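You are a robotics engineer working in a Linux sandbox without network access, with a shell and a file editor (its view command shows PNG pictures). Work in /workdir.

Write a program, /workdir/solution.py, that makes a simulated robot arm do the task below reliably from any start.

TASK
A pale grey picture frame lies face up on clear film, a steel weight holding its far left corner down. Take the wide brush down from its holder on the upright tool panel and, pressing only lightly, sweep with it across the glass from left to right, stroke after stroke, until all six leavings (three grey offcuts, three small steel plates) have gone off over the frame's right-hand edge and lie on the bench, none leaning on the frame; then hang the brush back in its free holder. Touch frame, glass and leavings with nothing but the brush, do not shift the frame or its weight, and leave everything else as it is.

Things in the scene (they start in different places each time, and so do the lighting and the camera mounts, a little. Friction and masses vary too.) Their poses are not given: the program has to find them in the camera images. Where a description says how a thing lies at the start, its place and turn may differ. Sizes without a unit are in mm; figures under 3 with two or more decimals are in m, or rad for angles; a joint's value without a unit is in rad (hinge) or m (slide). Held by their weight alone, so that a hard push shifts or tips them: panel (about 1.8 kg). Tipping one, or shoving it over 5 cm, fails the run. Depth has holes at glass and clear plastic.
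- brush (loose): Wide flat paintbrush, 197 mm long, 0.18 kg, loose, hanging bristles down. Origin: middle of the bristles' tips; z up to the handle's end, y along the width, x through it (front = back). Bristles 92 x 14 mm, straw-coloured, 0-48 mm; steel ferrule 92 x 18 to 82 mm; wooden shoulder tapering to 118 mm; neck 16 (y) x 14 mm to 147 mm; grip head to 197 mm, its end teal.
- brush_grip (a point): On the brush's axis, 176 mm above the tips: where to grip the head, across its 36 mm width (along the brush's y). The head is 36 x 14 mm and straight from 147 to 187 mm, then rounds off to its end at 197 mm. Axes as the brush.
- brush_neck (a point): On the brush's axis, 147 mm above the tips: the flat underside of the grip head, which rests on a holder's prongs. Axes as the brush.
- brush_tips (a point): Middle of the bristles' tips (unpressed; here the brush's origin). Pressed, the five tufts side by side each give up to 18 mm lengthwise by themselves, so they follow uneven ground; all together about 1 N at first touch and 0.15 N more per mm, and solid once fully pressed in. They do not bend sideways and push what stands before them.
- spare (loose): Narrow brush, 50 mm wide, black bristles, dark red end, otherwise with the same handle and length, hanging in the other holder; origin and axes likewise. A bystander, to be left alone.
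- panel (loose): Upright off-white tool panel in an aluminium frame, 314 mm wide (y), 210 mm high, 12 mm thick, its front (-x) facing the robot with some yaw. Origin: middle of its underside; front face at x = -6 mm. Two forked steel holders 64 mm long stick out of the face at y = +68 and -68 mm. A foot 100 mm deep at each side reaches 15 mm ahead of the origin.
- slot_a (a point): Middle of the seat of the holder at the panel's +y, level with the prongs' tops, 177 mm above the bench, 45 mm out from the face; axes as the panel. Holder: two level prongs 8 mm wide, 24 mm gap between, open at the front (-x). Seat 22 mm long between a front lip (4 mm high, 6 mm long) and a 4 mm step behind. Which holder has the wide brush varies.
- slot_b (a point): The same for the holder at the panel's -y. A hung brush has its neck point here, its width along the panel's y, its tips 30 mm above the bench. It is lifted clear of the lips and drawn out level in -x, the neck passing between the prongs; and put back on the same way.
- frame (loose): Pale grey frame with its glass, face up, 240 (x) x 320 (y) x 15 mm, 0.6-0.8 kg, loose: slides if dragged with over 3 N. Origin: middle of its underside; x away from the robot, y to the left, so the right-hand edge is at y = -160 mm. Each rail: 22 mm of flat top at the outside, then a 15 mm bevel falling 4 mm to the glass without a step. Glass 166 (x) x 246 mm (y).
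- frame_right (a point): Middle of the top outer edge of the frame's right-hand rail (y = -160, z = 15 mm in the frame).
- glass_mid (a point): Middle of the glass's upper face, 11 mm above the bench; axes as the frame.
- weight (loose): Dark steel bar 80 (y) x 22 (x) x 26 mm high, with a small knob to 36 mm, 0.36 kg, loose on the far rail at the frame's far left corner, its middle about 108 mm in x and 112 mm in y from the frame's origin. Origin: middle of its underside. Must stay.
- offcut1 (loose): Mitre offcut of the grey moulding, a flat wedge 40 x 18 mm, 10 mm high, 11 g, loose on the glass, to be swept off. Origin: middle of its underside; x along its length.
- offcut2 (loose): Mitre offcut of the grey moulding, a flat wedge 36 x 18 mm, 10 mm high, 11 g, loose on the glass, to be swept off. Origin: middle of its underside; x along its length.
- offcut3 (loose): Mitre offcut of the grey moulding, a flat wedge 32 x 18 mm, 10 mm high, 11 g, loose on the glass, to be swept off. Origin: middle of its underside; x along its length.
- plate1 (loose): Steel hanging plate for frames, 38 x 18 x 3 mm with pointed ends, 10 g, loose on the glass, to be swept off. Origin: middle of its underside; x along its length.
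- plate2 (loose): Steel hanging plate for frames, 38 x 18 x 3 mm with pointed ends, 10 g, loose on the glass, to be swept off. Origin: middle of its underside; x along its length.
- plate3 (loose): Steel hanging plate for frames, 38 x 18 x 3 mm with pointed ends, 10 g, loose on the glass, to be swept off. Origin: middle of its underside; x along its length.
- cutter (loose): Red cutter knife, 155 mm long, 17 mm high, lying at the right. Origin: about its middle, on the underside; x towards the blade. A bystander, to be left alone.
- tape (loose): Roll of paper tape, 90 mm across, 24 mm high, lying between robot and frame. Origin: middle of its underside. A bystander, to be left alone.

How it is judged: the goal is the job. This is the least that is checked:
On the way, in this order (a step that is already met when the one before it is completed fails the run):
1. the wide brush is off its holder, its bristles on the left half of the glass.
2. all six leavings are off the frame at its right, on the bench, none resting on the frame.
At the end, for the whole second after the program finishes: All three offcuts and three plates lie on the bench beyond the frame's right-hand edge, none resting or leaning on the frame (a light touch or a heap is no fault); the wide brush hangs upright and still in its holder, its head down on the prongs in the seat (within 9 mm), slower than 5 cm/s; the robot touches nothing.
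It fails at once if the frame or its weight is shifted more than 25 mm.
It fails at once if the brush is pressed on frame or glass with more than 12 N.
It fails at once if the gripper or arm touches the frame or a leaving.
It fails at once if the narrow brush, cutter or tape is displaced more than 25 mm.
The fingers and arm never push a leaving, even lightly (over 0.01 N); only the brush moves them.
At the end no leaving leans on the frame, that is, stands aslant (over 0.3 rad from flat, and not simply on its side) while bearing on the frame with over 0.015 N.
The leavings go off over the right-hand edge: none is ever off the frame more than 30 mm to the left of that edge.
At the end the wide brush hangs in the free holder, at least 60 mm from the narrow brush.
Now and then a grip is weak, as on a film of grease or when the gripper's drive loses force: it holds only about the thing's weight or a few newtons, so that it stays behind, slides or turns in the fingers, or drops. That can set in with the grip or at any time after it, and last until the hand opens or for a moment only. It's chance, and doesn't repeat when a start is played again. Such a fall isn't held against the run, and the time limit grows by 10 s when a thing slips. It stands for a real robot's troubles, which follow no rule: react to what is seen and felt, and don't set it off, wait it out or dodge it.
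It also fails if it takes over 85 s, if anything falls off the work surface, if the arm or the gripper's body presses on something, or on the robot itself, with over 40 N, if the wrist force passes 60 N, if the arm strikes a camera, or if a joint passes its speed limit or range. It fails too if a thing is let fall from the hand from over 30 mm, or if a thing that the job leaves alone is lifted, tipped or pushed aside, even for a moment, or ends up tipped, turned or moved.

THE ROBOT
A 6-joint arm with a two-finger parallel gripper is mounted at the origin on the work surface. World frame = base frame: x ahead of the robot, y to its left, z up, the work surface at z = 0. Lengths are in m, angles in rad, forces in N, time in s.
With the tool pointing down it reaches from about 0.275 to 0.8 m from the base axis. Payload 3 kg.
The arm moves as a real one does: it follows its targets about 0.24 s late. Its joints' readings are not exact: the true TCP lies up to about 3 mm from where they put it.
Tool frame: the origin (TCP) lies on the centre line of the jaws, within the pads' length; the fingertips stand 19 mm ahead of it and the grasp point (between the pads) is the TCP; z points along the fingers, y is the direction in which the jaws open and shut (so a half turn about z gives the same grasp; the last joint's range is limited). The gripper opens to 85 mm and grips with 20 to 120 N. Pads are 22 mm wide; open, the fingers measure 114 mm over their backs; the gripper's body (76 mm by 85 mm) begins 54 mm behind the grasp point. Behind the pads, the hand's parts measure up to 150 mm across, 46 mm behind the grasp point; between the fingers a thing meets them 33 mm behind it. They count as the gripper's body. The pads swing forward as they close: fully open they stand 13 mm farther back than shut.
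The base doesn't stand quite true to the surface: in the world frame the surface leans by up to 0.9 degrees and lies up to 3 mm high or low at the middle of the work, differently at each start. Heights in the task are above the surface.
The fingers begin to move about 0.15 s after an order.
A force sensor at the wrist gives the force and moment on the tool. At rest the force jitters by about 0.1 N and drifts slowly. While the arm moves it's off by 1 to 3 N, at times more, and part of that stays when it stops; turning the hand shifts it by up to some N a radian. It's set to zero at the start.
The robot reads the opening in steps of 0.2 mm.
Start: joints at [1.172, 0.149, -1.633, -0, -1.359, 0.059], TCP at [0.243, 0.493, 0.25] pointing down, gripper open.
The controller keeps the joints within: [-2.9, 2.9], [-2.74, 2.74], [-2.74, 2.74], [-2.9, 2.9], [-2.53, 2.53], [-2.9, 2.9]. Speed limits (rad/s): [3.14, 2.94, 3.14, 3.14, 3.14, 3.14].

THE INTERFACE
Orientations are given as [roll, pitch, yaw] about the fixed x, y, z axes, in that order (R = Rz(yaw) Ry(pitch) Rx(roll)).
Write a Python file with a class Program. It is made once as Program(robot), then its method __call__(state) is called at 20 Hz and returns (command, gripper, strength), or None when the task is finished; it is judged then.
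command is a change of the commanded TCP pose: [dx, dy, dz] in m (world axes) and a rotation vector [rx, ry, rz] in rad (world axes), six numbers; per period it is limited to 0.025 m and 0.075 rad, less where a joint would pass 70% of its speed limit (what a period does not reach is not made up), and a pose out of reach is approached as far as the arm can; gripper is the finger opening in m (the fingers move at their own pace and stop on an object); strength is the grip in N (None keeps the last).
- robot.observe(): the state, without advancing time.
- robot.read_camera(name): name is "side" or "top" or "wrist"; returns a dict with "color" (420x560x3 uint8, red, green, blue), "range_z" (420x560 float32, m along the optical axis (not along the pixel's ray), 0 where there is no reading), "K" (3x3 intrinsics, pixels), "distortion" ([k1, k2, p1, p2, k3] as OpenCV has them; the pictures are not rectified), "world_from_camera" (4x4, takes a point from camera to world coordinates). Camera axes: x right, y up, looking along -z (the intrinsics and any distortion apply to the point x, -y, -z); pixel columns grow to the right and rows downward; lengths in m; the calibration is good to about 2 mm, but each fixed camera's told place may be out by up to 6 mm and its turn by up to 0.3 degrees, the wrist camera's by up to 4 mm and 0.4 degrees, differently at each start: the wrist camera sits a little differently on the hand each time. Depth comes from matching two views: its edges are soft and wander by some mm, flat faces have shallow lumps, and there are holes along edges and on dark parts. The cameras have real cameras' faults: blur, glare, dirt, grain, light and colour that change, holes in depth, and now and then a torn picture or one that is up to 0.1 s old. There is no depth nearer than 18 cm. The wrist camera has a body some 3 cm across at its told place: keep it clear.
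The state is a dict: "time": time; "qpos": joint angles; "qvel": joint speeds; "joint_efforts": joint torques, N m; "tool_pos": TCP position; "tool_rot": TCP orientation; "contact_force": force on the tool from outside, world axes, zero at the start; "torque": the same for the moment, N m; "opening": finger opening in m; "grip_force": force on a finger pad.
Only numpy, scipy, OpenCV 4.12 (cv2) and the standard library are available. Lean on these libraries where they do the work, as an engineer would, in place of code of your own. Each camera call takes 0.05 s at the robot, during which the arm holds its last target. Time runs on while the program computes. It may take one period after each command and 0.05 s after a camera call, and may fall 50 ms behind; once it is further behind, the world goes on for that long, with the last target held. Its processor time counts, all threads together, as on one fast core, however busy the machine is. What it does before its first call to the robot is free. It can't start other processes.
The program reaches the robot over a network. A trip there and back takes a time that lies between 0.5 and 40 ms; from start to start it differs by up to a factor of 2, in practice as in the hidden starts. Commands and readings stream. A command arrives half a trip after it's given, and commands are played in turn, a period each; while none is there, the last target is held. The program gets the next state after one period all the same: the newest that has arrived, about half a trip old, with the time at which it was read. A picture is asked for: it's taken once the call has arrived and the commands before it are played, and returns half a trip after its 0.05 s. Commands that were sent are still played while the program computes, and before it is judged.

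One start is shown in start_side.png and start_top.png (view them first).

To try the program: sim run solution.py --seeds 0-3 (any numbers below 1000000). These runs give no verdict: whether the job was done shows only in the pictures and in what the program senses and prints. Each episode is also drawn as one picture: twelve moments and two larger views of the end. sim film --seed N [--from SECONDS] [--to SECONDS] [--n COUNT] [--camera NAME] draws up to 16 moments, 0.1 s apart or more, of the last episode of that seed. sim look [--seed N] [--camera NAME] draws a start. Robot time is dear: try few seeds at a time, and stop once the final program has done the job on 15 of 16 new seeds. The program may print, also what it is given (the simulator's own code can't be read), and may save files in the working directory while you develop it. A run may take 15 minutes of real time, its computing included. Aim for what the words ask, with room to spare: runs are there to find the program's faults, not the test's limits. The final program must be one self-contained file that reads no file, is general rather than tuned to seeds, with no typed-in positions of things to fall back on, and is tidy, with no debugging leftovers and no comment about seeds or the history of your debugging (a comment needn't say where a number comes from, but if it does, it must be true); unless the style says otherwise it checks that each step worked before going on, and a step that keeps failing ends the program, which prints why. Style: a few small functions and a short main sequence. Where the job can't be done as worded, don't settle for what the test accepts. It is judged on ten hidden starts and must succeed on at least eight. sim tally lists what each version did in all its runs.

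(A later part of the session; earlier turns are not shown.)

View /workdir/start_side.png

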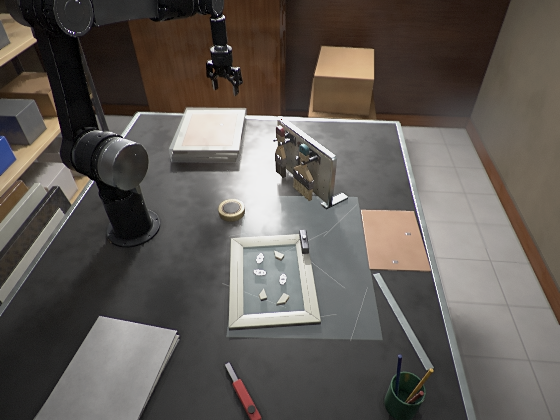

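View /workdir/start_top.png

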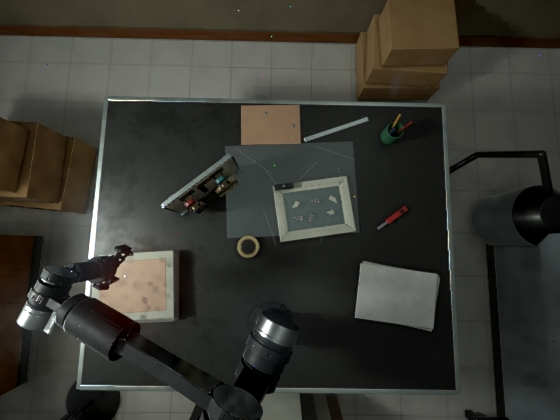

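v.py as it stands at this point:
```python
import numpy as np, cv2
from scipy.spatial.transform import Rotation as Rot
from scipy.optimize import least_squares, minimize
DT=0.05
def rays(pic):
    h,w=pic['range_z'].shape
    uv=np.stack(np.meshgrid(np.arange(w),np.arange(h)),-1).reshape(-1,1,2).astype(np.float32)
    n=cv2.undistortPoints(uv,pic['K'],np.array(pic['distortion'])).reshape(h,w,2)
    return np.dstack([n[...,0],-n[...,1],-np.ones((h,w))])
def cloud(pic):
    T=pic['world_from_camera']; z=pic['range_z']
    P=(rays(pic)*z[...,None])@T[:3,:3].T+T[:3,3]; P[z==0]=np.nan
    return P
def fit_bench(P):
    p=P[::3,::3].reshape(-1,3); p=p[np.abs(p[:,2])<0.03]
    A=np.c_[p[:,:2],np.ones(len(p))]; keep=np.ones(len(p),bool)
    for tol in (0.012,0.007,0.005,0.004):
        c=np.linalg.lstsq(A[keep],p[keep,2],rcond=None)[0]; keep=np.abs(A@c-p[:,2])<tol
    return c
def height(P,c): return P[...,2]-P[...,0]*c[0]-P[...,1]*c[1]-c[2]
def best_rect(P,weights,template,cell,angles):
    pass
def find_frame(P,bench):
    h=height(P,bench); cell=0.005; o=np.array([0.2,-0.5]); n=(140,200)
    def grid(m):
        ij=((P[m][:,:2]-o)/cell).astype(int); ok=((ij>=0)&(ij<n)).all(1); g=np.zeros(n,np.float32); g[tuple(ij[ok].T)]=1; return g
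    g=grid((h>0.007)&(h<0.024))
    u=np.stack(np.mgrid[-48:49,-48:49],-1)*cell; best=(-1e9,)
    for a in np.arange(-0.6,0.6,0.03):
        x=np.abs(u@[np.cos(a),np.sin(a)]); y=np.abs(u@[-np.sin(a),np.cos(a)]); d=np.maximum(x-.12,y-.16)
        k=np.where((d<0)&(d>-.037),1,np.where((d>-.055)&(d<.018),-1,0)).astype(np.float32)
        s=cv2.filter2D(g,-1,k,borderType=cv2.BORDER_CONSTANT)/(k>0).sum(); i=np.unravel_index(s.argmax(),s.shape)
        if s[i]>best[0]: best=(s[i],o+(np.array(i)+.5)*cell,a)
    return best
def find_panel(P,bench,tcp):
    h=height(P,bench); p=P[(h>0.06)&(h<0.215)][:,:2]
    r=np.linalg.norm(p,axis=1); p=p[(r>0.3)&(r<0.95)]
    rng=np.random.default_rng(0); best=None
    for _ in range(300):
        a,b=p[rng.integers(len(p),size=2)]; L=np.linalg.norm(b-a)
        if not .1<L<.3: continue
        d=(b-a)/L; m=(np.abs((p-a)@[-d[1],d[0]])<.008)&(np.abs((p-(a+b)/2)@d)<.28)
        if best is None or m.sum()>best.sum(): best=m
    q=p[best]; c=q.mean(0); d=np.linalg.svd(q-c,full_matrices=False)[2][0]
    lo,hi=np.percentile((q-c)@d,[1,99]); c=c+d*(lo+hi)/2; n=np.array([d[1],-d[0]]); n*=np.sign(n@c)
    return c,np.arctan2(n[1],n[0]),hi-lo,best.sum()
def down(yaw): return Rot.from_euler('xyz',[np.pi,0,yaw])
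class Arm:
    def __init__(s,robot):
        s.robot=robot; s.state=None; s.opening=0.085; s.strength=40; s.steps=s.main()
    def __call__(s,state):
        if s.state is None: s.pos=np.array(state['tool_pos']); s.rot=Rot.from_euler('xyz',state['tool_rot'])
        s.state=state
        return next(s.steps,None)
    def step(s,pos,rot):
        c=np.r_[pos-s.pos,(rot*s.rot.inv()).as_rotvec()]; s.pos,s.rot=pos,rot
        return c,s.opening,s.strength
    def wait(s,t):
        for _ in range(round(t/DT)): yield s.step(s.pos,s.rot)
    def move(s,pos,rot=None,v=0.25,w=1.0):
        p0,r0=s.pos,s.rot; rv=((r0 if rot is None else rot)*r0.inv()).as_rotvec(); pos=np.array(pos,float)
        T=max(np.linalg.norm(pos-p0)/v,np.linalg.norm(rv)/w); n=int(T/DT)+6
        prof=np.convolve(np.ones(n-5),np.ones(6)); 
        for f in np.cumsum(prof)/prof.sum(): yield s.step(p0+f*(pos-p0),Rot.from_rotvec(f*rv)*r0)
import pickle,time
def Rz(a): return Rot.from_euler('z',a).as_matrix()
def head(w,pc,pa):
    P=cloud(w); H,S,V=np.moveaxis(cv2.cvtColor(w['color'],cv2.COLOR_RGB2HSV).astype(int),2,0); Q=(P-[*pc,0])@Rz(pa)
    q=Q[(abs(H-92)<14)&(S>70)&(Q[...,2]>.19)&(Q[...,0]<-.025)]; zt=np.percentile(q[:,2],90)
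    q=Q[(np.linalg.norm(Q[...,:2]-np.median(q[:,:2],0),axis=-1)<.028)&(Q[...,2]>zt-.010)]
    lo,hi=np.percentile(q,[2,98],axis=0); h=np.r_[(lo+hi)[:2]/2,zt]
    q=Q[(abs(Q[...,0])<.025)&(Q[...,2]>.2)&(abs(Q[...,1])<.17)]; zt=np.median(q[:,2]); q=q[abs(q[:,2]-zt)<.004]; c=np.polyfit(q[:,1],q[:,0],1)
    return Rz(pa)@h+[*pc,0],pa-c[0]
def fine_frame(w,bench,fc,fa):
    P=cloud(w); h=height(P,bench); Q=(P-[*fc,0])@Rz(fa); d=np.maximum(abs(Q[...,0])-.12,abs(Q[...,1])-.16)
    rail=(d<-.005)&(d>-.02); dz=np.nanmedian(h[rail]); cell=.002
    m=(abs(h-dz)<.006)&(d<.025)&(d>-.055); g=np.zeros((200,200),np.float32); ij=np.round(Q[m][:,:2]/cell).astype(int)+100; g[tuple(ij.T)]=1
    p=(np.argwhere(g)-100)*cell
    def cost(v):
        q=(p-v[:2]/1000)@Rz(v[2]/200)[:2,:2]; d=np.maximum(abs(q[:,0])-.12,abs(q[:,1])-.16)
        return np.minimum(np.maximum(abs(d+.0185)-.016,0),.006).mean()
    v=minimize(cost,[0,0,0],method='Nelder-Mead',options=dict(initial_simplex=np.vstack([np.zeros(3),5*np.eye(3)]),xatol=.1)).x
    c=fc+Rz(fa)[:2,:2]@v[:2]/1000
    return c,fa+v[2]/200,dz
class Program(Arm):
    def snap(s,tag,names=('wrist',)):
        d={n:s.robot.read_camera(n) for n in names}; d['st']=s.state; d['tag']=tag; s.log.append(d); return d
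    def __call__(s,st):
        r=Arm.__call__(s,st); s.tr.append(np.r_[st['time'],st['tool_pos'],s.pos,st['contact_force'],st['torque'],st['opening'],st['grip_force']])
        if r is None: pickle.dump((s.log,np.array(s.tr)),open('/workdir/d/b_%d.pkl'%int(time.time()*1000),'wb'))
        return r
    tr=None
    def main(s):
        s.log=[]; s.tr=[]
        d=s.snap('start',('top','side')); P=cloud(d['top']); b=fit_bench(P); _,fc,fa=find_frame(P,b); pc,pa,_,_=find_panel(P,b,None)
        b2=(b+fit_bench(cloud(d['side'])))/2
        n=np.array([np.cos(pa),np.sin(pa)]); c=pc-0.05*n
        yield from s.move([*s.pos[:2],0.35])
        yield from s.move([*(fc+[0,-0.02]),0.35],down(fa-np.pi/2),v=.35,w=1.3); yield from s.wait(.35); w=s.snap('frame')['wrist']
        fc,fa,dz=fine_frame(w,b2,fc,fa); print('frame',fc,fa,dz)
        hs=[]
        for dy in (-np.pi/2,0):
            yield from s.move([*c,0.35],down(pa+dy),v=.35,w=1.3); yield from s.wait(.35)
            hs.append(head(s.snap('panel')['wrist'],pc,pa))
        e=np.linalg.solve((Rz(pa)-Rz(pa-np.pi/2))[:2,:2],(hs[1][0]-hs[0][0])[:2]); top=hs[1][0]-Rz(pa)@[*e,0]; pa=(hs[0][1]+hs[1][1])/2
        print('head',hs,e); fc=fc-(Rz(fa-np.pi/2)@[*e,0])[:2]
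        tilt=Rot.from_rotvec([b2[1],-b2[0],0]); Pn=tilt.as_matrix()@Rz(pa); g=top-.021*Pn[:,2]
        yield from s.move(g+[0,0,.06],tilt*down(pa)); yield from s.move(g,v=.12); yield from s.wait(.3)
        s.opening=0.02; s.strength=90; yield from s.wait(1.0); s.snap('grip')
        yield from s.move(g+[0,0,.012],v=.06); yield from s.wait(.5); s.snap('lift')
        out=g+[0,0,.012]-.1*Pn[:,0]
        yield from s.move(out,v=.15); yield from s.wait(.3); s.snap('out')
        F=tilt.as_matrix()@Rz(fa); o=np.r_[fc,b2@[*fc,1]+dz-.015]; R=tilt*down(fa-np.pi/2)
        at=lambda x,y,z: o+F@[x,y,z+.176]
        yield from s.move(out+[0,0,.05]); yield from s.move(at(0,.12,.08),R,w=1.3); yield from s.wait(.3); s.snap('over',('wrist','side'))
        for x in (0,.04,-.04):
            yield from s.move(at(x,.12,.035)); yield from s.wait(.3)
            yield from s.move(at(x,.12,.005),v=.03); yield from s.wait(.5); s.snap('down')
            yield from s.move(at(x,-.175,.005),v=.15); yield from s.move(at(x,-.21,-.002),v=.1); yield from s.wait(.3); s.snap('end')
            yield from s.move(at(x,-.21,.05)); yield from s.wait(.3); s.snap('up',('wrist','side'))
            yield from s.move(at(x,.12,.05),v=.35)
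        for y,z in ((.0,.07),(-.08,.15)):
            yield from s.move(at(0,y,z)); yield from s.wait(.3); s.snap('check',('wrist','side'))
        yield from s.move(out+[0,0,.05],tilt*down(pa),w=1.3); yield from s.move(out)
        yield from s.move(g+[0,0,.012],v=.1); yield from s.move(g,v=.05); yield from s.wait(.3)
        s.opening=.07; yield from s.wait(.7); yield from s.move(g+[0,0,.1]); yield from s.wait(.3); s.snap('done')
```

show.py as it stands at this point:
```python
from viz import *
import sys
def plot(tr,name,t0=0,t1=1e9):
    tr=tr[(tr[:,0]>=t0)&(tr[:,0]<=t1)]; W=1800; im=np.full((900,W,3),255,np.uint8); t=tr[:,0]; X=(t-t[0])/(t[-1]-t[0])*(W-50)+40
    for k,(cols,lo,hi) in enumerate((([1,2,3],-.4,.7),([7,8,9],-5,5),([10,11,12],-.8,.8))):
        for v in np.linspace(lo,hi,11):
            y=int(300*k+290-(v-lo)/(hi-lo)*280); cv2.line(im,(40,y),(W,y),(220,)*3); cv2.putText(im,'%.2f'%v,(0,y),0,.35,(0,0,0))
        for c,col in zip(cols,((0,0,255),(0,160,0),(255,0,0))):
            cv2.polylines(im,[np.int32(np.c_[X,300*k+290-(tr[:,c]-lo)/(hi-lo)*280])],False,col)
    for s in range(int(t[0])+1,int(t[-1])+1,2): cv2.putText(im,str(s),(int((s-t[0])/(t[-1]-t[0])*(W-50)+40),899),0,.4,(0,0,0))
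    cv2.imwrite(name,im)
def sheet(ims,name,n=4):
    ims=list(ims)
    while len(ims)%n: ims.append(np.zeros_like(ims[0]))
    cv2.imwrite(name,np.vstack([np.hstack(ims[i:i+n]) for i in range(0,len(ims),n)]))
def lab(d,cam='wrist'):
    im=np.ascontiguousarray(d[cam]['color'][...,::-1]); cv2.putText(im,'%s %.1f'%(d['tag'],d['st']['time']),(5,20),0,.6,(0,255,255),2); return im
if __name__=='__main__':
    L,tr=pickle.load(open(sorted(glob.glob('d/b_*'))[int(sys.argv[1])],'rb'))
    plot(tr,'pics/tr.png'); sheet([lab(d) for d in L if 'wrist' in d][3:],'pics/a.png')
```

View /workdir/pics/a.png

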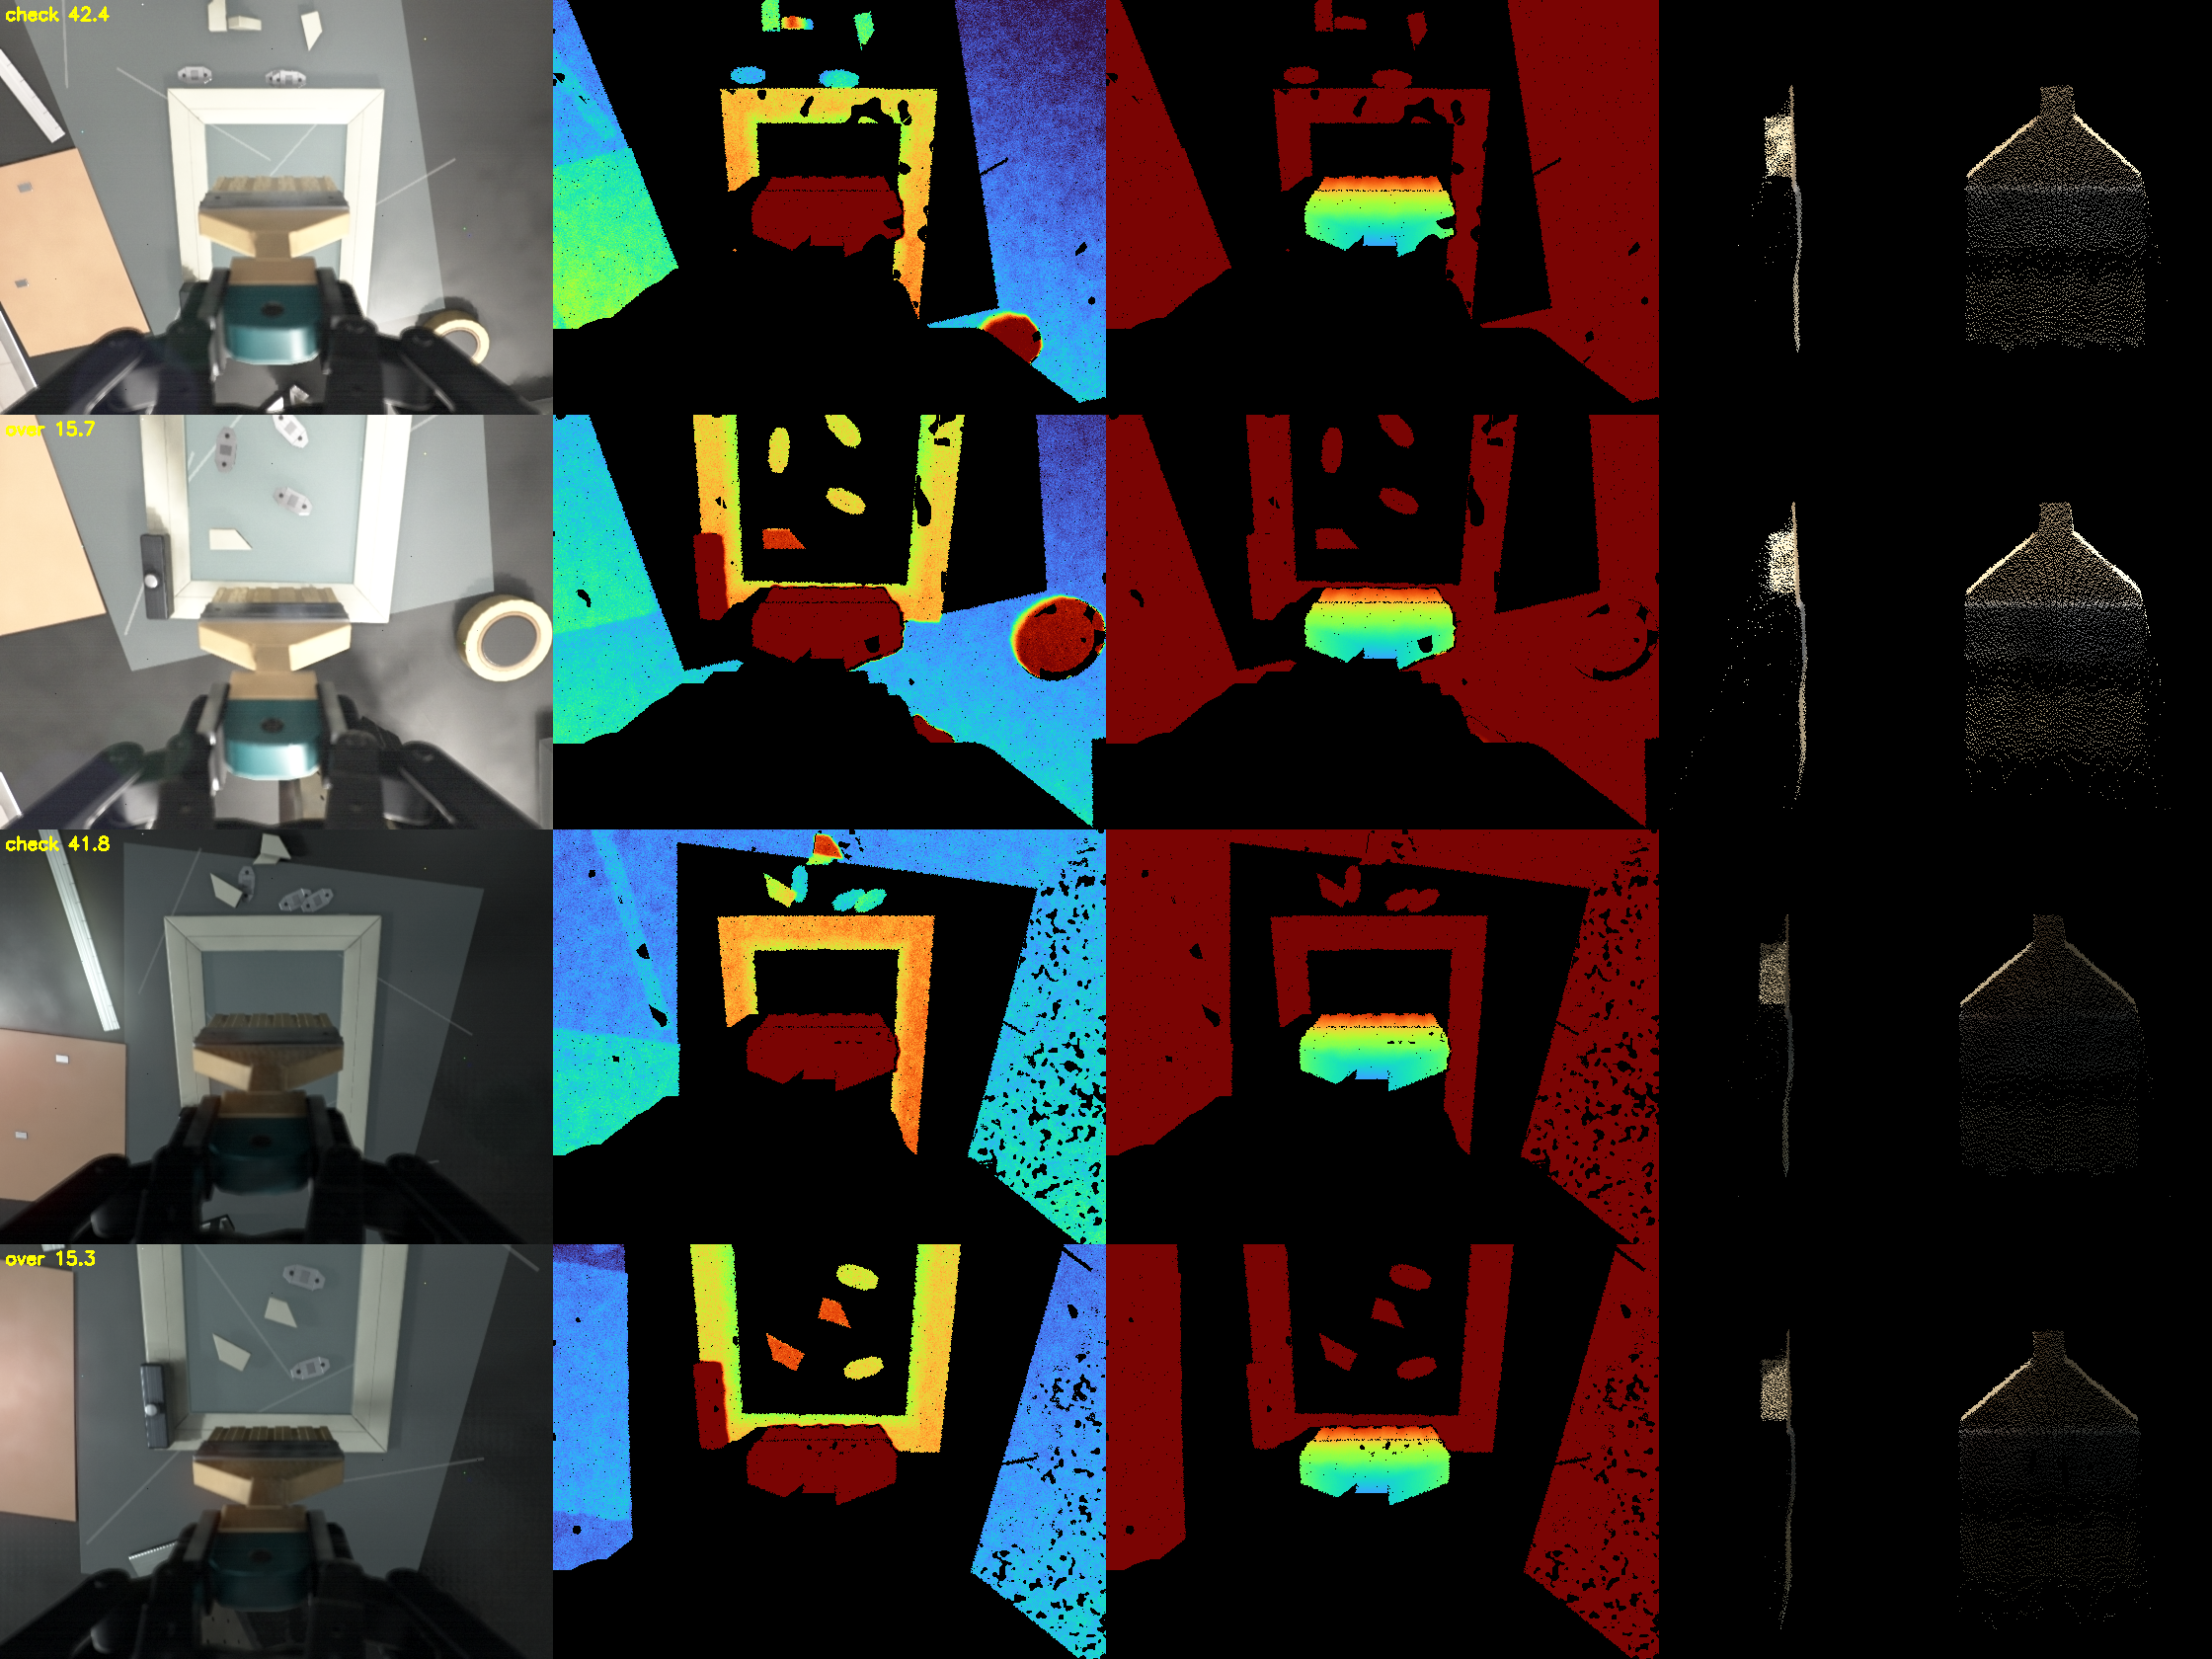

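```bash
cd /workdir; cat > solution.py <<'E'
"""Take the wide brush from its holder, sweep the leavings off the frame, hang the brush back.

Poses are 4x4 matrices in the bench's own level coordinates. Steps are generators that yield one command a period.
"""
import cv2
import numpy as np
from scipy import ndimage
from scipy.optimize import minimize
from scipy.spatial.transform import Rotation

PERIOD = 0.05
QUARTER = np.pi / 2
BRUSH_LENGTH, GRIP_HEIGHT, HEAD_WIDTH = 0.197, 0.176, 0.036
FRAME_HALF, RAIL_WIDTH, RAIL_TOP, GLASS_TOP = np.array([0.12, 0.16]), 0.037, 0.015, 0.011
PRESS = 0.005                     # how far the bristles are pressed in on the glass
SOFT_GRIP, FIRM_GRIP = 20, 100
LOOK_HEIGHT = 0.35


class Failure(Exception):
    """The job cannot go on."""


class Slip(Exception):
    """The brush is no longer held as it was."""


# ---------------------------------------------------------------- geometry

def pose(x=0.0, y=0.0, z=0.0, yaw=0.0, pitch=0.0, roll=0.0):
    T = np.eye(4)
    T[:3, :3] = Rotation.from_euler("xyz", [roll, pitch, yaw]).as_matrix()
    T[:3, 3] = x, y, z
    return T


def local(T, points):
    """The points in the coordinates of pose T."""
    return (points - T[:3, 3]) @ T[:3, :3]


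def turn(a, b):
    """Rotation vector that takes pose a to pose b."""
    return Rotation.from_matrix(b[:3, :3] @ a[:3, :3].T).as_rotvec()


def fit_plane(points, tolerances):
    """Coefficients of z = a x + b y + c, dropping outliers at each tolerance in turn."""
    A, keep = np.c_[points[:, :2], np.ones(len(points))], np.ones(len(points), bool)
    for tolerance in (*tolerances, np.inf):
        coefficients = np.linalg.lstsq(A[keep], points[keep, 2], rcond=None)[0]
        keep = abs(A @ coefficients - points[:, 2]) < tolerance
    return coefficients


DOWN = pose(roll=np.pi)
GRASP = pose(z=GRIP_HEIGHT) @ DOWN      # the tool seen from the brush, and the brush seen from the tool


# ---------------------------------------------------------------- seeing

def cloud(picture):
    """World points and HSV colours of the pixels that have depth."""
    rows, columns = np.nonzero(picture["range_z"])
    pixels = np.float32(np.c_[columns, rows])[:, None]
    u, v = cv2.undistortPoints(pixels, picture["K"], np.array(picture["distortion"]))[:, 0].T
    points = np.c_[u, -v, -np.ones(len(u))] * picture["range_z"][rows, columns, None]
    T = picture["world_from_camera"]
    return points @ T[:3, :3].T + T[:3, 3], cv2.cvtColor(picture["color"], cv2.COLOR_RGB2HSV)[rows, columns]


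def is_teal(hsv):
    return (abs(hsv[:, 0].astype(int) - 92) < 14) & (hsv[:, 1] > 70)


def find_bench(*clouds):
    a, b, c = np.mean([fit_plane(p[abs(p[:, 2]) < 0.03][::5], (0.012, 0.007, 0.005)) for p in clouds], axis=0)
    return pose(z=c, pitch=-a, roll=b)


def find_panel(points):
    """Rough pose of the panel: the best-supported upright strip within reach."""
    radius = np.hypot(*points[:, :2].T)
    xy = points[(points[:, 2] > 0.06) & (points[:, 2] < 0.215) & (radius > 0.3) & (radius < 0.95), :2]
    strip = xy[:0]
    for a, b in np.random.default_rng(0).choice(xy, (400, 2)):
        length = np.linalg.norm(b - a)
        if 0.1 < length < 0.3:
            dx, dy = (b - a) / length
            near = (abs((xy - a) @ [-dy, dx]) < 0.008) & (abs((xy - (a + b) / 2) @ [dx, dy]) < 0.28)
            strip = max(strip, xy[near], key=len)
    if len(strip) < 200:
        return None
    middle = strip.mean(0)
    along, normal = np.linalg.svd(strip - middle, full_matrices=False)[2]
    middle += along * np.percentile((strip - middle) @ along, [1, 99]).mean()
    normal *= np.sign(normal @ middle)
    return pose(*middle, yaw=np.arctan2(normal[1], normal[0]))


def outside_frame(points):
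    """Distance beyond the frame's outline, negative inside it."""
    return (abs(points[..., :2]) - FRAME_HALF).max(-1)


def find_frame(points):
    """Rough pose of the frame: a ring template matched to the points at rail height."""
    cell, corner, shape = 0.005, np.array([0.2, -0.5]), (140, 200)
    xy = points[abs(points[:, 2] - RAIL_TOP) < 0.009, :2]
    grid = np.float32(np.histogram2d(*xy.T, shape, np.c_[corner, corner + cell * np.array(shape)])[0] > 0)
    offsets = np.moveaxis(np.mgrid[-48:49, -48:49], 0, -1) * cell
    best, frame = 0.4, None
    for yaw in np.arange(-0.6, 0.6, 0.03):
        off_rail = abs(outside_frame(offsets @ pose(yaw=yaw)[:2, :2]) + RAIL_WIDTH / 2) / RAIL_WIDTH
        template = np.float32(np.select([off_rail < 0.5, off_rail < 1], [1, -1]))
        score = cv2.filter2D(grid, -1, template / (template > 0).sum(), borderType=cv2.BORDER_CONSTANT)
        if score.max() > best:
            best = score.max()
            frame = pose(*corner + cell * (np.array(np.unravel_index(score.argmax(), shape)) + 0.5), yaw=yaw)
    return frame


def refine_frame(points, frame):
    """The frame's pose fitted to a close view of its rails."""
    p = local(frame, points)
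    p = p[(abs(outside_frame(p) + RAIL_WIDTH / 2) < 0.04) & (abs(p[:, 2] - RAIL_TOP) < 0.012)]
    if len(p) < 2000:
        return None
    rail = p[abs(p[:, 2] - np.median(p[:, 2])) < 0.006]
    rail = rail[::len(rail) // 3000 + 1]

    def shift(v):
        return pose(v[0] / 1000, v[1] / 1000, yaw=v[2] / 200)

    def misfit(v):
        off_middle = abs(outside_frame(local(shift(v), rail)) + RAIL_WIDTH / 2)
        return 1000 * np.clip(off_middle - 0.016, 0, 0.006).mean() + 1e-4 * v @ v

    simplex = np.vstack([np.zeros(3), 5 * np.eye(3)])
    found = shift(minimize(misfit, simplex[0], method="Nelder-Mead",
                           options={"initial_simplex": simplex, "xatol": 0.1, "fatol": 0.01}).x)
    top = rail[abs(outside_frame(local(found, rail)) + 0.011) < 0.008, 2]
    return frame @ found @ pose(z=np.median(top) - RAIL_TOP)


def find_leavings(points, frame):
    """Boxes (x0, y0, x1, y1) in the frame round whatever lies on it or stands against its right-hand edge."""
    p = local(frame, points)
    on_weight = (p[:, 0] > 0.088) & (p[:, 1] > 0.06)
    p = p[(outside_frame(p) < 0.012) & (p[:, 2] < 0.045) & ~on_weight]
    out = outside_frame(p)
    a, b, c = fit_plane(p[abs(out + 0.011) < 0.008], (0.003, 0.0015))
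    height = p[:, 2] - p[:, :2] @ [a, b] - c + RAIL_TOP
    on_rails = (out < -0.002) & (height > np.interp(out, [-RAIL_WIDTH, -0.022], [GLASS_TOP, RAIL_TOP]) + 0.0018)
    on_glass = (out < -RAIL_WIDTH - 0.004) & (height > GLASS_TOP)
    at_edge = (abs(p[:, 1] + FRAME_HALF[1] + 0.005) < 0.002) & (height > 0.0075)
    cell, corner = 0.002, -FRAME_HALF - 0.012
    boxes = []
    for chosen, least_cells in ((on_rails | on_glass, 30), (at_edge, 8)):
        grid = np.zeros(np.int32(-2 * corner / cell) + 1, bool)
        grid[tuple(np.int32((p[chosen, :2] - corner) / cell).T)] = True
        labels = ndimage.label(ndimage.binary_opening(grid, np.ones((2, 2))))[0]
        for label, (x, y) in enumerate(ndimage.find_objects(labels), 1):
            if (labels[x, y] == label).sum() >= least_cells:
                boxes.append(np.tile(corner, 2) + cell * np.array([x.start, y.start, x.stop, y.stop]))
    return boxes


def find_hung_brush(points, hsv, panel):
    """Pose of the wide brush in its holder: place from its teal end, yaw from the panel's top edge."""
    p = local(panel, points)
    p, teal = p[p[:, 2] > 0.195], is_teal(hsv[p[:, 2] > 0.195])
    end = p[teal & (abs(p[:, 0] + 0.055) < 0.03) & (abs(p[:, 1]) < 0.12)]
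    edge = p[(abs(p[:, 0]) < 0.025) & (abs(p[:, 1]) < 0.17)]
    if len(end) < 150 or len(edge) < 1000:
        return None
    top = np.percentile(end[:, 2], 90)
    end = p[(np.linalg.norm(p[:, :2] - np.median(end[:, :2], 0), axis=1) < 0.028) & (p[:, 2] > top - 0.01)]
    edge = edge[abs(edge[:, 2] - np.median(edge[:, 2])) < 0.004]
    x, y = np.percentile(end[:, :2], [2, 98], axis=0).mean(0)
    return panel @ pose(x, y, top - BRUSH_LENGTH, yaw=-np.polyfit(edge[:, 1], edge[:, 0], 1)[0])


def find_held_brush(points, tool, expected):
    """Pose of the brush in the tool, from its broad face and the slopes of its shoulder."""
    p = local(tool, points[points[:, 2] > 0.055])
    p = p[(abs(p[:, 1]) < 0.05) & (np.hypot(p[:, 0], p[:, 2]) < 0.2)]
    if len(p) < 800:
        return None
    face = p[::4, [0, 2]]
    for tolerance in (0.02, 0.008, 0.004, 0.003):
        dx, dz, x, z = cv2.fitLine(np.float32(face), cv2.DIST_L1, 0, 0.01, 0.01).ravel()
        face = face[abs((face - [x, z]) @ [dz, -dx]) < tolerance]
    pitch = np.arctan(dx / dz)
    axis = pose(x, 0, z, pitch=pitch) @ pose(x=-0.008) @ DOWN
    p = local(axis, p)
    p = p[abs(p[:, 0]) < 0.012]
    slopes = [p[abs(p[:, 1] - side) < 0.012] for side in (-0.027, 0.027)]
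    if min(map(len, slopes)) < 100:
        return None
    neck = np.mean([np.percentile(s[:, 2] + (abs(s[:, 1]) - 0.008) * 36 / 38, 90) for s in slopes])
    return axis @ pose(z=neck - 0.118)


# ---------------------------------------------------------------- the program

class Program:
    def __init__(self, robot):
        self.robot = robot
        self.bench = np.eye(4)
        self.camera_error = np.zeros(3)      # of the wrist camera's place, in the tool
        self.opening, self.strength = 0.085, SOFT_GRIP
        self.held = None
        self.steps = self.main()

    def __call__(self, state):
        self.state = state
        try:
            return next(self.steps, None)
        except Failure as reason:
            print("Stopped:", reason)
            return None

    def main(self):
        yield from self.survey()
        yield from self.take_brush()
        yield from self.sweep()
        yield from self.hang_brush()
        print("The leavings are off the frame and the brush hangs in its holder.")

    # ---- moving and sensing

    def tool(self):
        roll, pitch, yaw = self.state["tool_rot"]
        return np.linalg.inv(self.bench) @ pose(*self.state["tool_pos"], yaw, pitch, roll)

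    def command(self, target):
        axes = self.bench[:3, :3]
        change = np.r_[axes @ (target - self.target)[:3, 3], axes @ turn(self.target, target)]
        self.target = target
        return change, self.opening, self.strength

    def wait(self, seconds):
        """Hold still; returns the mean upward force on the tool over the last quarter second."""
        forces = []
        for _ in range(round(seconds / PERIOD)):
            yield self.command(self.target)
            forces.append(self.state["contact_force"][2])
        return np.mean(forces[-5:])

    def move(self, goal, speed=0.3):
        """Straight move of the tool, with ramps at both ends."""
        start = self.target
        way, rotation = (goal - start)[:3, 3], turn(start, goal)
        periods = int(max(np.linalg.norm(way) / speed, np.linalg.norm(rotation) / 1.3) / PERIOD) + 1
        pace = np.convolve(np.ones(periods), np.ones(6))
        for share in np.cumsum(pace) / pace.sum():
            target = pose(*start[:3, 3] + share * way)
            target[:3, :3] = Rotation.from_rotvec(share * rotation).as_matrix() @ start[:3, :3]
            yield self.command(target)

    def carry(self, brush, speed=0.3):
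        yield from self.move(brush @ np.linalg.inv(self.held), speed)

    def look(self, camera="wrist"):
        points, hsv = cloud(self.robot.read_camera(camera))
        error = self.tool()[:3, :3] @ self.camera_error if camera == "wrist" else 0
        return local(self.bench, points) - error, hsv

    def see(self, what, find, camera="wrist"):
        """Let the arm settle, then apply find to fresh pictures until it succeeds."""
        yield from self.wait(0.35)
        for _ in range(4):
            found = find(*self.look(camera))
            if found is not None:
                return found
            yield from self.wait(0.1)
        raise Failure(f"cannot see {what}")

    # ---- the job

    def survey(self):
        """Locate bench, frame and brush. Two views of the brush a quarter turn apart calibrate the wrist camera."""
        top, side = self.look("top")[0], self.look("side")[0]
        self.bench = find_bench(top, side)
        self.target = self.tool()
        top = local(self.bench, top)
        frame, self.panel = find_frame(top), find_panel(top)
        if frame is None or self.panel is None:
            raise Failure("cannot see the frame and the panel")
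        yield from self.move(pose(z=LOOK_HEIGHT - self.target[2, 3]) @ self.target)
        views, seen = [self.panel @ pose(-0.05, 0, LOOK_HEIGHT, yaw) @ DOWN for yaw in (QUARTER, 0)], []
        for view in views:
            yield from self.move(view)
            seen.append((yield from self.see("the wide brush", lambda p, hsv: find_hung_brush(p, hsv, self.panel))))
        self.camera_error[:2] = np.linalg.solve((views[1] - views[0])[:2, :2], (seen[1] - seen[0])[:2, 3])
        self.seat = pose(*-views[1][:3, :3] @ self.camera_error) @ seen[1]
        self.frame = frame

    def measure_grip(self):
        held = yield from self.see("the brush in the hand", lambda p, hsv: find_held_brush(p, self.tool(), self.held))
        return held

    def take_brush(self):
        self.held = GRASP
        self.opening, self.strength = 0.056, SOFT_GRIP
        yield from self.carry(self.seat @ pose(z=0.06))
        yield from self.carry(self.seat, 0.12)
        yield from self.wait(0.25)
        self.opening = 0.02
        yield from self.wait(0.6)
        yield from self.carry(self.seat @ pose(z=0.012), 0.06)
        self.strength = FIRM_GRIP
        yield from self.wait(0.3)
        yield from self.carry(self.seat @ pose(-0.045, 0, 0.012), 0.1)
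        yield from self.carry(self.seat @ pose(-0.05, 0, 0.06))
        self.held = yield from self.measure_grip()

    def route(self):
        """Brush poses from in front of the holder to past the panel's right-hand end."""
        side = local(self.panel, self.seat[:3, 3])[1]
        return [self.seat @ pose(-0.09, 0, 0.06), self.seat @ pose(-0.1, -0.14 - side, 0.06, yaw=0.5)]

    def over_frame(self, x, y, z):
        return self.frame @ pose(x, y, z, yaw=QUARTER)

    def inspect(self, places):
        leavings = []
        for y in places:
            yield from self.carry(self.over_frame(0, y, 0.13))
            yield from self.wait(0.35)
            points = self.look()[0]
            self.frame = refine_frame(points, self.frame)
            self.held = find_held_brush(points, self.tool(), self.held)
            leavings += find_leavings(points, self.frame)
        return leavings

    def stroke(self, x, y):
        yield from self.carry(self.over_frame(x, y, 0.06), 0.35)
        yield from self.carry(self.over_frame(x, y, GLASS_TOP - PRESS), 0.1)
        yield from self.wait(0.3)
        yield from self.carry(self.over_frame(x, -FRAME_HALF[1] - 0.05, GLASS_TOP - PRESS), 0.18)
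        yield from self.carry(self.over_frame(x, -FRAME_HALF[1] - 0.05, 0.06))
        self.held = yield from self.measure_grip()

    def sweep(self):
        for place in self.route():
            yield from self.carry(place)
        yield from self.inspect([0.0])
        for x in (0.035, -0.035):
            yield from self.stroke(x, 0.122)
        for _ in range(4):
            leavings = yield from self.inspect([-0.19, -0.03])
            if not leavings:
                break
            x0, y0, x1, y1 = max(leavings, key=lambda box: box[3])
            y = min(y1 + 0.025, 0.135)
            yield from self.stroke(np.clip((x0 + x1) / 2, -0.09, 0.04 if y > 0.05 else 0.09), y)
        for place in self.route()[::-1]:
            yield from self.carry(place)

    def hang_brush(self):
        yield from self.carry(self.seat @ pose(-0.05, 0, 0.06))
        self.held = yield from self.measure_grip()
        yield from self.carry(self.seat @ pose(-0.045, 0, 0.012), 0.15)
        yield from self.carry(self.seat @ pose(z=0.012), 0.06)
        self.strength = SOFT_GRIP
        yield from self.carry(self.seat, 0.03)
        yield from self.wait(0.3)
        self.opening = 0.056
        yield from self.wait(0.5)
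        yield from self.move(self.seat @ pose(z=0.14) @ GRASP)
        brush = yield from self.see("the brush in its holder", lambda p, hsv: find_hung_brush(p, hsv, self.panel))
E
cat > devwrap.py <<'E'

import pickle, time, traceback
def _p(T): return None if T is None else np.round(np.r_[T[:3,3]*1000,np.degrees(Rotation.from_matrix(T[:3,:3]).as_euler('xyz'))],1).tolist()
class _R:
    def __init__(s,r,p): s.r=r; s.p=p
    def read_camera(s,n):
        pic=s.r.read_camera(n); p=s.p
        p._log.append({n:pic,'st':p.state,'tag':n,**{k:getattr(p,k,None) for k in ('bench','frame','held','seat','panel')},'err':p.camera_error.copy()}); return pic
    def observe(s): return s.r.observe()
_cur=[None]
def _wrap(name,fmt):
    f=globals()[name]
    def g(*a,**k):
        r=f(*a,**k); p=_cur[0]; p._log[-1]['tag']=name[5:]; print('%.1f'%p.state['time'],name,fmt(r)); return r
    globals()[name]=g
for _n in ('find_held_brush','find_hung_brush','refine_frame','find_fallen_brush'):
    if _n in globals(): _wrap(_n,_p)
_wrap('find_leavings',lambda r:[np.round(b*1000).astype(int).tolist() for b in r])
_Base=Program
class Program(_Base):
    def __init__(s,r):
        s._log=[]; s._tr=[]; _cur[0]=s; _Base.__init__(s,_R(r,s))
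    def hook(s,r): return r
    def __call__(s,st):
        try: r=_Base.__call__(s,st)
        except Exception: print(traceback.format_exc()); r=None
        s._tr.append(np.r_[st['time'],st['tool_pos'],(s.bench@s.target)[:3,3],st['contact_force'],st['torque'],st['opening'],st['grip_force'],st['qpos'],st['tool_rot']])
        if r is None or st['time']>94:
            n='/workdir/d/b_%d.pkl'%int(time.time()*1000); print(n); pickle.dump((s._log,np.array(s._tr)),open(n,'wb')); return None
        return s.hook(r)
E
cat > dev.sh <<'E'
cat solution.py devwrap.py $2 > dev.py; sim run dev.py --seeds $1
E
python3 - <<'E'
import re
s=open('show.py').read()
s=s.replace("(([1,2,3],-.4,.7),([7,8,9],-5,5),([10,11,12],-.8,.8))","(([1,2,3],-.4,.7),([7,8,9],-5,5),([10,11,12],-.8,.8),([13,14],0,100))").replace("(900,W,3)","(1200,W,3)").replace("899","1199").replace("tr=tr[(tr[:,0]>=t0)&(tr[:,0]<=t1)];","tr=tr[(tr[:,0]>=t0)&(tr[:,0]<=t1)].copy(); tr[:,13]*=1000;")
s=s.replace("sorted(glob.glob('d/b_*'))[int(sys.argv[1])]","sorted(glob.glob('d/b_*'))[int(sys.argv[1])] if len(sys.argv[1])<4 else glob.glob('d/b_*%s.pkl'%sys.argv[1])[0]").replace("[3:],'pics/a.png'","[-16:],'pics/a.png'").replace("plot(tr,'pics/tr.png')","plot(tr,'pics/tr.png',*map(float,sys.argv[2:]))")
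open('show.py','w').write(s)
E
mkdir -p old; mv d/b_* old/; bash dev.sh 0,2,3; python3 show.py 0
```

```text
seed 0: ran (14.36 s, 0.08 s of it while the program computed)
  peaks (forces smoothed over 0.04 s; joint_speed as a share of its limit): {'wrist_N': 8.17, 'joint_speed': 0.69}
  printed:
    2.2 find_hung_brush [388.3, 454.3, 29.1, 0.0, 0.0, 29.1]
    4.2 find_hung_brush [386.1, 453.3, 29.4, 0.0, 0.0, 29.2]
    8.8 find_held_brush [-12.5, 0.0, 81.5, 180.0, -87.0, 0.0]
    13.0 refine_frame None
    13.0 find_held_brush [49.3, 0.0, 161.1, 180.0, 36.4, 0.0]
    Traceback (most recent call last):
      File "/workdir/dev.py", line 398, in __call__
        try: r=_Base.__call__(s,st)
               ~~~~~~~~~~~~~~^^^^^^
      File "/workdir/dev.py", line 219, in __call__
        return next(self.steps, None)
      File "/workdir/dev.py", line 227, in main
        yield from self.sweep()
      File "/workdir/dev.py", line 349, in sweep
        yield from self.inspect([0.0])
      File "/workdir/dev.py", line 335, in inspect
        leavings += find_leavings(points, self.frame)
                    ~~~~~~~~~~~~~^^^^^^^^^^^^^^^^^^^^
      File "/workdir/dev.py", line 387, in g
        r=f(*a,**k); p=_cur[0]; p._log[-1]['tag']=name[5:]; print('%.1f'%p.state['time'],name,fmt(r)); return r
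      File "/workdir/dev.py", line 148, in find_leavings
        p = local(frame, points)
      File "/workdir/dev.py", line 39, in local
        return (points - T[:3, 3]) @ T[:3, :3]
                         ~^^^^^^^
    TypeError: 'NoneType' object is not subscriptable
    
    /workdir/d/b_1799213938311.pkl
seed 2: stopped at 54.97 s: the arm or the gripper's body pressed on something with over 40 N (gripper body/arm wrist3 on panel_c3) (54.97 s, 0.11 s of it while the program computed)
  peaks (forces smoothed over 0.04 s; joint_speed as a share of its limit): {'wrist_N': 21.29, 'joint_speed': 0.69}
  printed:
    3.0 find_hung_brush [638.7, 185.9, 30.5, 0.0, 0.0, 37.6]
    4.9 find_hung_brush [635.5, 184.6, 30.6, 0.0, 0.0, 37.6]
    9.6 find_held_brush [-11.7, 0.0, 80.7, 180.0, -86.9, 0.0]
    12.8 refine_frame [542.6, -57.2, 1.9, 0.0, 0.0, -10.0]
    12.8 find_held_brush [-2.1, 0.0, 173.4, 180.0, 0.3, 0.0]
    12.8 find_leavings []
    18.4 find_held_brush [-1.2, 0.0, 173.3, 180.0, 0.5, 0.0]
    23.7 find_held_brush [-1.6, 0.0, 173.4, 180.0, 0.4, 0.0]
    24.7 refine_frame [543.4, -54.0, 0.4, 0.0, 0.0, -9.4]
    24.7 find_held_brush [-1.2, 0.0, 173.5, 180.0, 0.1, 0.0]
    24.7 find_leavings []
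    25.9 refine_frame [543.7, -51.1, 0.2, 0.0, 0.0, -9.4]
    25.9 find_held_brush [-0.8, 0.0, 173.5, 180.0, 0.5, 0.0]
    25.9 find_leavings [[-44, 58, -28, 68], [-38, -92, -12, -62], [-20, -4, 6, 32], [24, -88, 46, -50], [30, -12, 62, 20]]
    30.6 find_held_brush [-1.0, 0.0, 173.2, 180.0, 0.7, 0.0]
    31.5 refine_frame [543.4, -54.0, 0.5, 0.0, 0.0, -9.4]
    31.5 find_held_brush [-0.8, 0.0, 173.6, 180.0, 0.4, 0.0]
    31.5 find_leavings []
    32.8 refine_frame [543.5, -51.0, 0.2, 0.0, 0.0, -9.6]
    32.8 find_held_brush [-1.0, 0.0, 173.4, 180.0, 0.4, 0.0]
    32.8 find_leavings [[-44, 58, -28, 68], [-38, -94, -12, -62], [-20, -6, 6, 32], [24, -88, 46, -50], [30, -12, 64, 20]]
    37.4 find_held_brush [-1.5, 0.0, 173.4, 180.0, 0.4, 0.0]
    38.4 refine_frame [543.1, -53.9, 0.4, 0.0, 0.0, -9.3]
    38.4 find_held_brush [-0.9, 0.0, 173.4, 180.0, 0.4, 0.0]
    38.4 find_leavings []
    39.6 refine_frame [543.3, -51.0, 0.2, 0.0, 0.0, -9.2]
    39.6 find_held_brush [-1.3, 0.0, 173.5, 180.0, 0.3, 0.0]
    39.6 find_leavings [[-36, -90, -12, -62], [-20, -4, 6, 32], [24, -90, 46, -50], [30, -12, 64, 20]]
    43.9 find_held_brush [-1.4, 0.0, 173.4, 180.0, 0.3, 0.0]
    44.9 refine_frame [543.2, -53.8, 0.4, 0.0, 0.0, -9.3]
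    44.9 find_held_brush [-0.9, 0.0, 173.3, 180.0, 0.4, 0.0]
    44.9 find_leavings []
    46.1 refine_frame [543.3, -51.3, 0.2, 0.0, 0.0, -9.5]
    46.1 find_held_brush [-0.3, 0.0, 173.6, 180.0, 0.7, 0.0]
    46.1 find_leavings [[-44, 58, -28, 68], [-38, -92, -12, -62], [-22, -4, 6, 32], [24, -88, 46, -50], [30, -12, 64, 20]]
    50.7 find_held_brush [-1.6, 0.0, 173.3, 180.0, 0.4, 0.0]
    53.6 find_held_brush [93.4, 0.0, 98.0, 180.0, 86.4, 0.0]
seed 3: ran (58.72 s, 0.12 s of it while the program computed)
  peaks (forces smoothed over 0.04 s; joint_speed as a share of its limit): {'wrist_N': 4.46, 'joint_speed': 0.69}
  printed:
    2.9 find_hung_brush [649.8, 190.4, 34.0, 0.0, 0.0, 35.4]
    4.9 find_hung_brush [650.9, 189.7, 33.6, 0.0, 0.0, 35.5]
    9.5 find_held_brush [-12.2, 0.0, 79.7, 180.0, -87.4, 0.0]
    12.8 refine_frame [568.0, -69.8, 2.6, 0.0, 0.0, 2.5]
    12.8 find_held_brush [-1.8, 0.0, 172.8, 180.0, -0.0, 0.0]
    12.8 find_leavings []
    18.4 find_held_brush [-0.3, 0.0, 173.7, 180.0, 0.3, 0.0]
    23.7 find_held_brush [-0.2, 0.0, 172.9, 180.0, 0.5, 0.0]
    24.6 refine_frame [565.8, -62.7, 1.6, 0.0, 0.0, 1.8]
    24.6 find_held_brush [-0.1, 0.0, 172.9, 180.0, 0.5, 0.0]
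    24.6 find_leavings []
    25.9 refine_frame [564.9, -60.1, 1.4, 0.0, 0.0, 1.8]
    25.9 find_held_brush [-0.2, 0.0, 172.9, 180.0, 0.2, 0.0]
    25.9 find_leavings [[-60, -20, -38, 22], [-48, -94, -10, -72], [-10, -26, 24, -2], [24, -100, 50, -64]]
    30.2 find_held_brush [-0.7, 0.0, 172.8, 180.0, 0.2, 0.0]
    31.1 refine_frame [565.6, -62.5, 1.5, 0.0, 0.0, 1.8]
    31.1 find_held_brush [0.3, 0.0, 173.0, 180.0, 0.6, 0.0]
    31.1 find_leavings []
    32.4 refine_frame [564.8, -60.2, 1.5, 0.0, 0.0, 1.9]
    32.4 find_held_brush [0.0, 0.0, 172.7, 180.0, 0.6, 0.0]
    32.4 find_leavings [[-60, -18, -38, 22], [-48, -94, -10, -72], [-10, -26, 24, -2], [22, -100, 50, -64]]
    36.6 find_held_brush [-0.6, 0.0, 172.9, 180.0, 0.3, 0.0]
    37.6 refine_frame [565.0, -62.5, 1.6, 0.0, 0.0, 1.9]
    37.6 find_held_brush [-1.7, 0.0, 173.2, 180.0, 0.4, 0.0]
    37.6 find_leavings []
    38.8 refine_frame [564.9, -60.2, 1.5, 0.0, 0.0, 1.9]
    38.8 find_held_brush [-2.1, 0.0, 173.5, 180.0, 0.0, 0.0]
    38.8 find_leavings [[-60, -18, -38, 22], [-48, -94, -10, -72], [-12, -26, 24, -2], [22, -100, 50, -64]]
    43.1 find_held_brush [-1.0, 0.0, 172.9, 180.0, 0.0, 0.0]
    44.1 refine_frame [565.1, -62.6, 1.6, 0.0, 0.0, 1.9]
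    44.1 find_held_brush [-0.2, 0.0, 173.0, 180.0, 0.3, 0.0]
    44.1 find_leavings []
    45.3 refine_frame [565.0, -60.4, 1.6, 0.0, 0.0, 1.9]
    45.3 find_held_brush [-0.5, 0.0, 172.6, 180.0, 0.2, 0.0]
    45.3 find_leavings [[-60, -18, -38, 22], [-50, -94, -10, -70], [-10, -26, 24, -2], [24, -100, 50, -64]]
    49.5 find_held_brush [-0.5, 0.0, 172.9, 180.0, 0.2, 0.0]
    52.5 find_held_brush [-0.2, 0.0, 173.2, 180.0, 0.3, 0.0]
    56.7 find_hung_brush None
    56.9 find_hung_brush None
    57.1 find_hung_brush None
    57.2 find_hung_brush None
    Stopped: cannot see the brush in its holder
    /workdir/d/b_1799214015730.pkl
seed 0 drawn, picture: /workdir/pics/film_10_0.png
seed 2 drawn, picture: /workdir/pics/film_10_2.png
seed 3 drawn, picture: /workdir/pics/film_10_3.png
3 run
```

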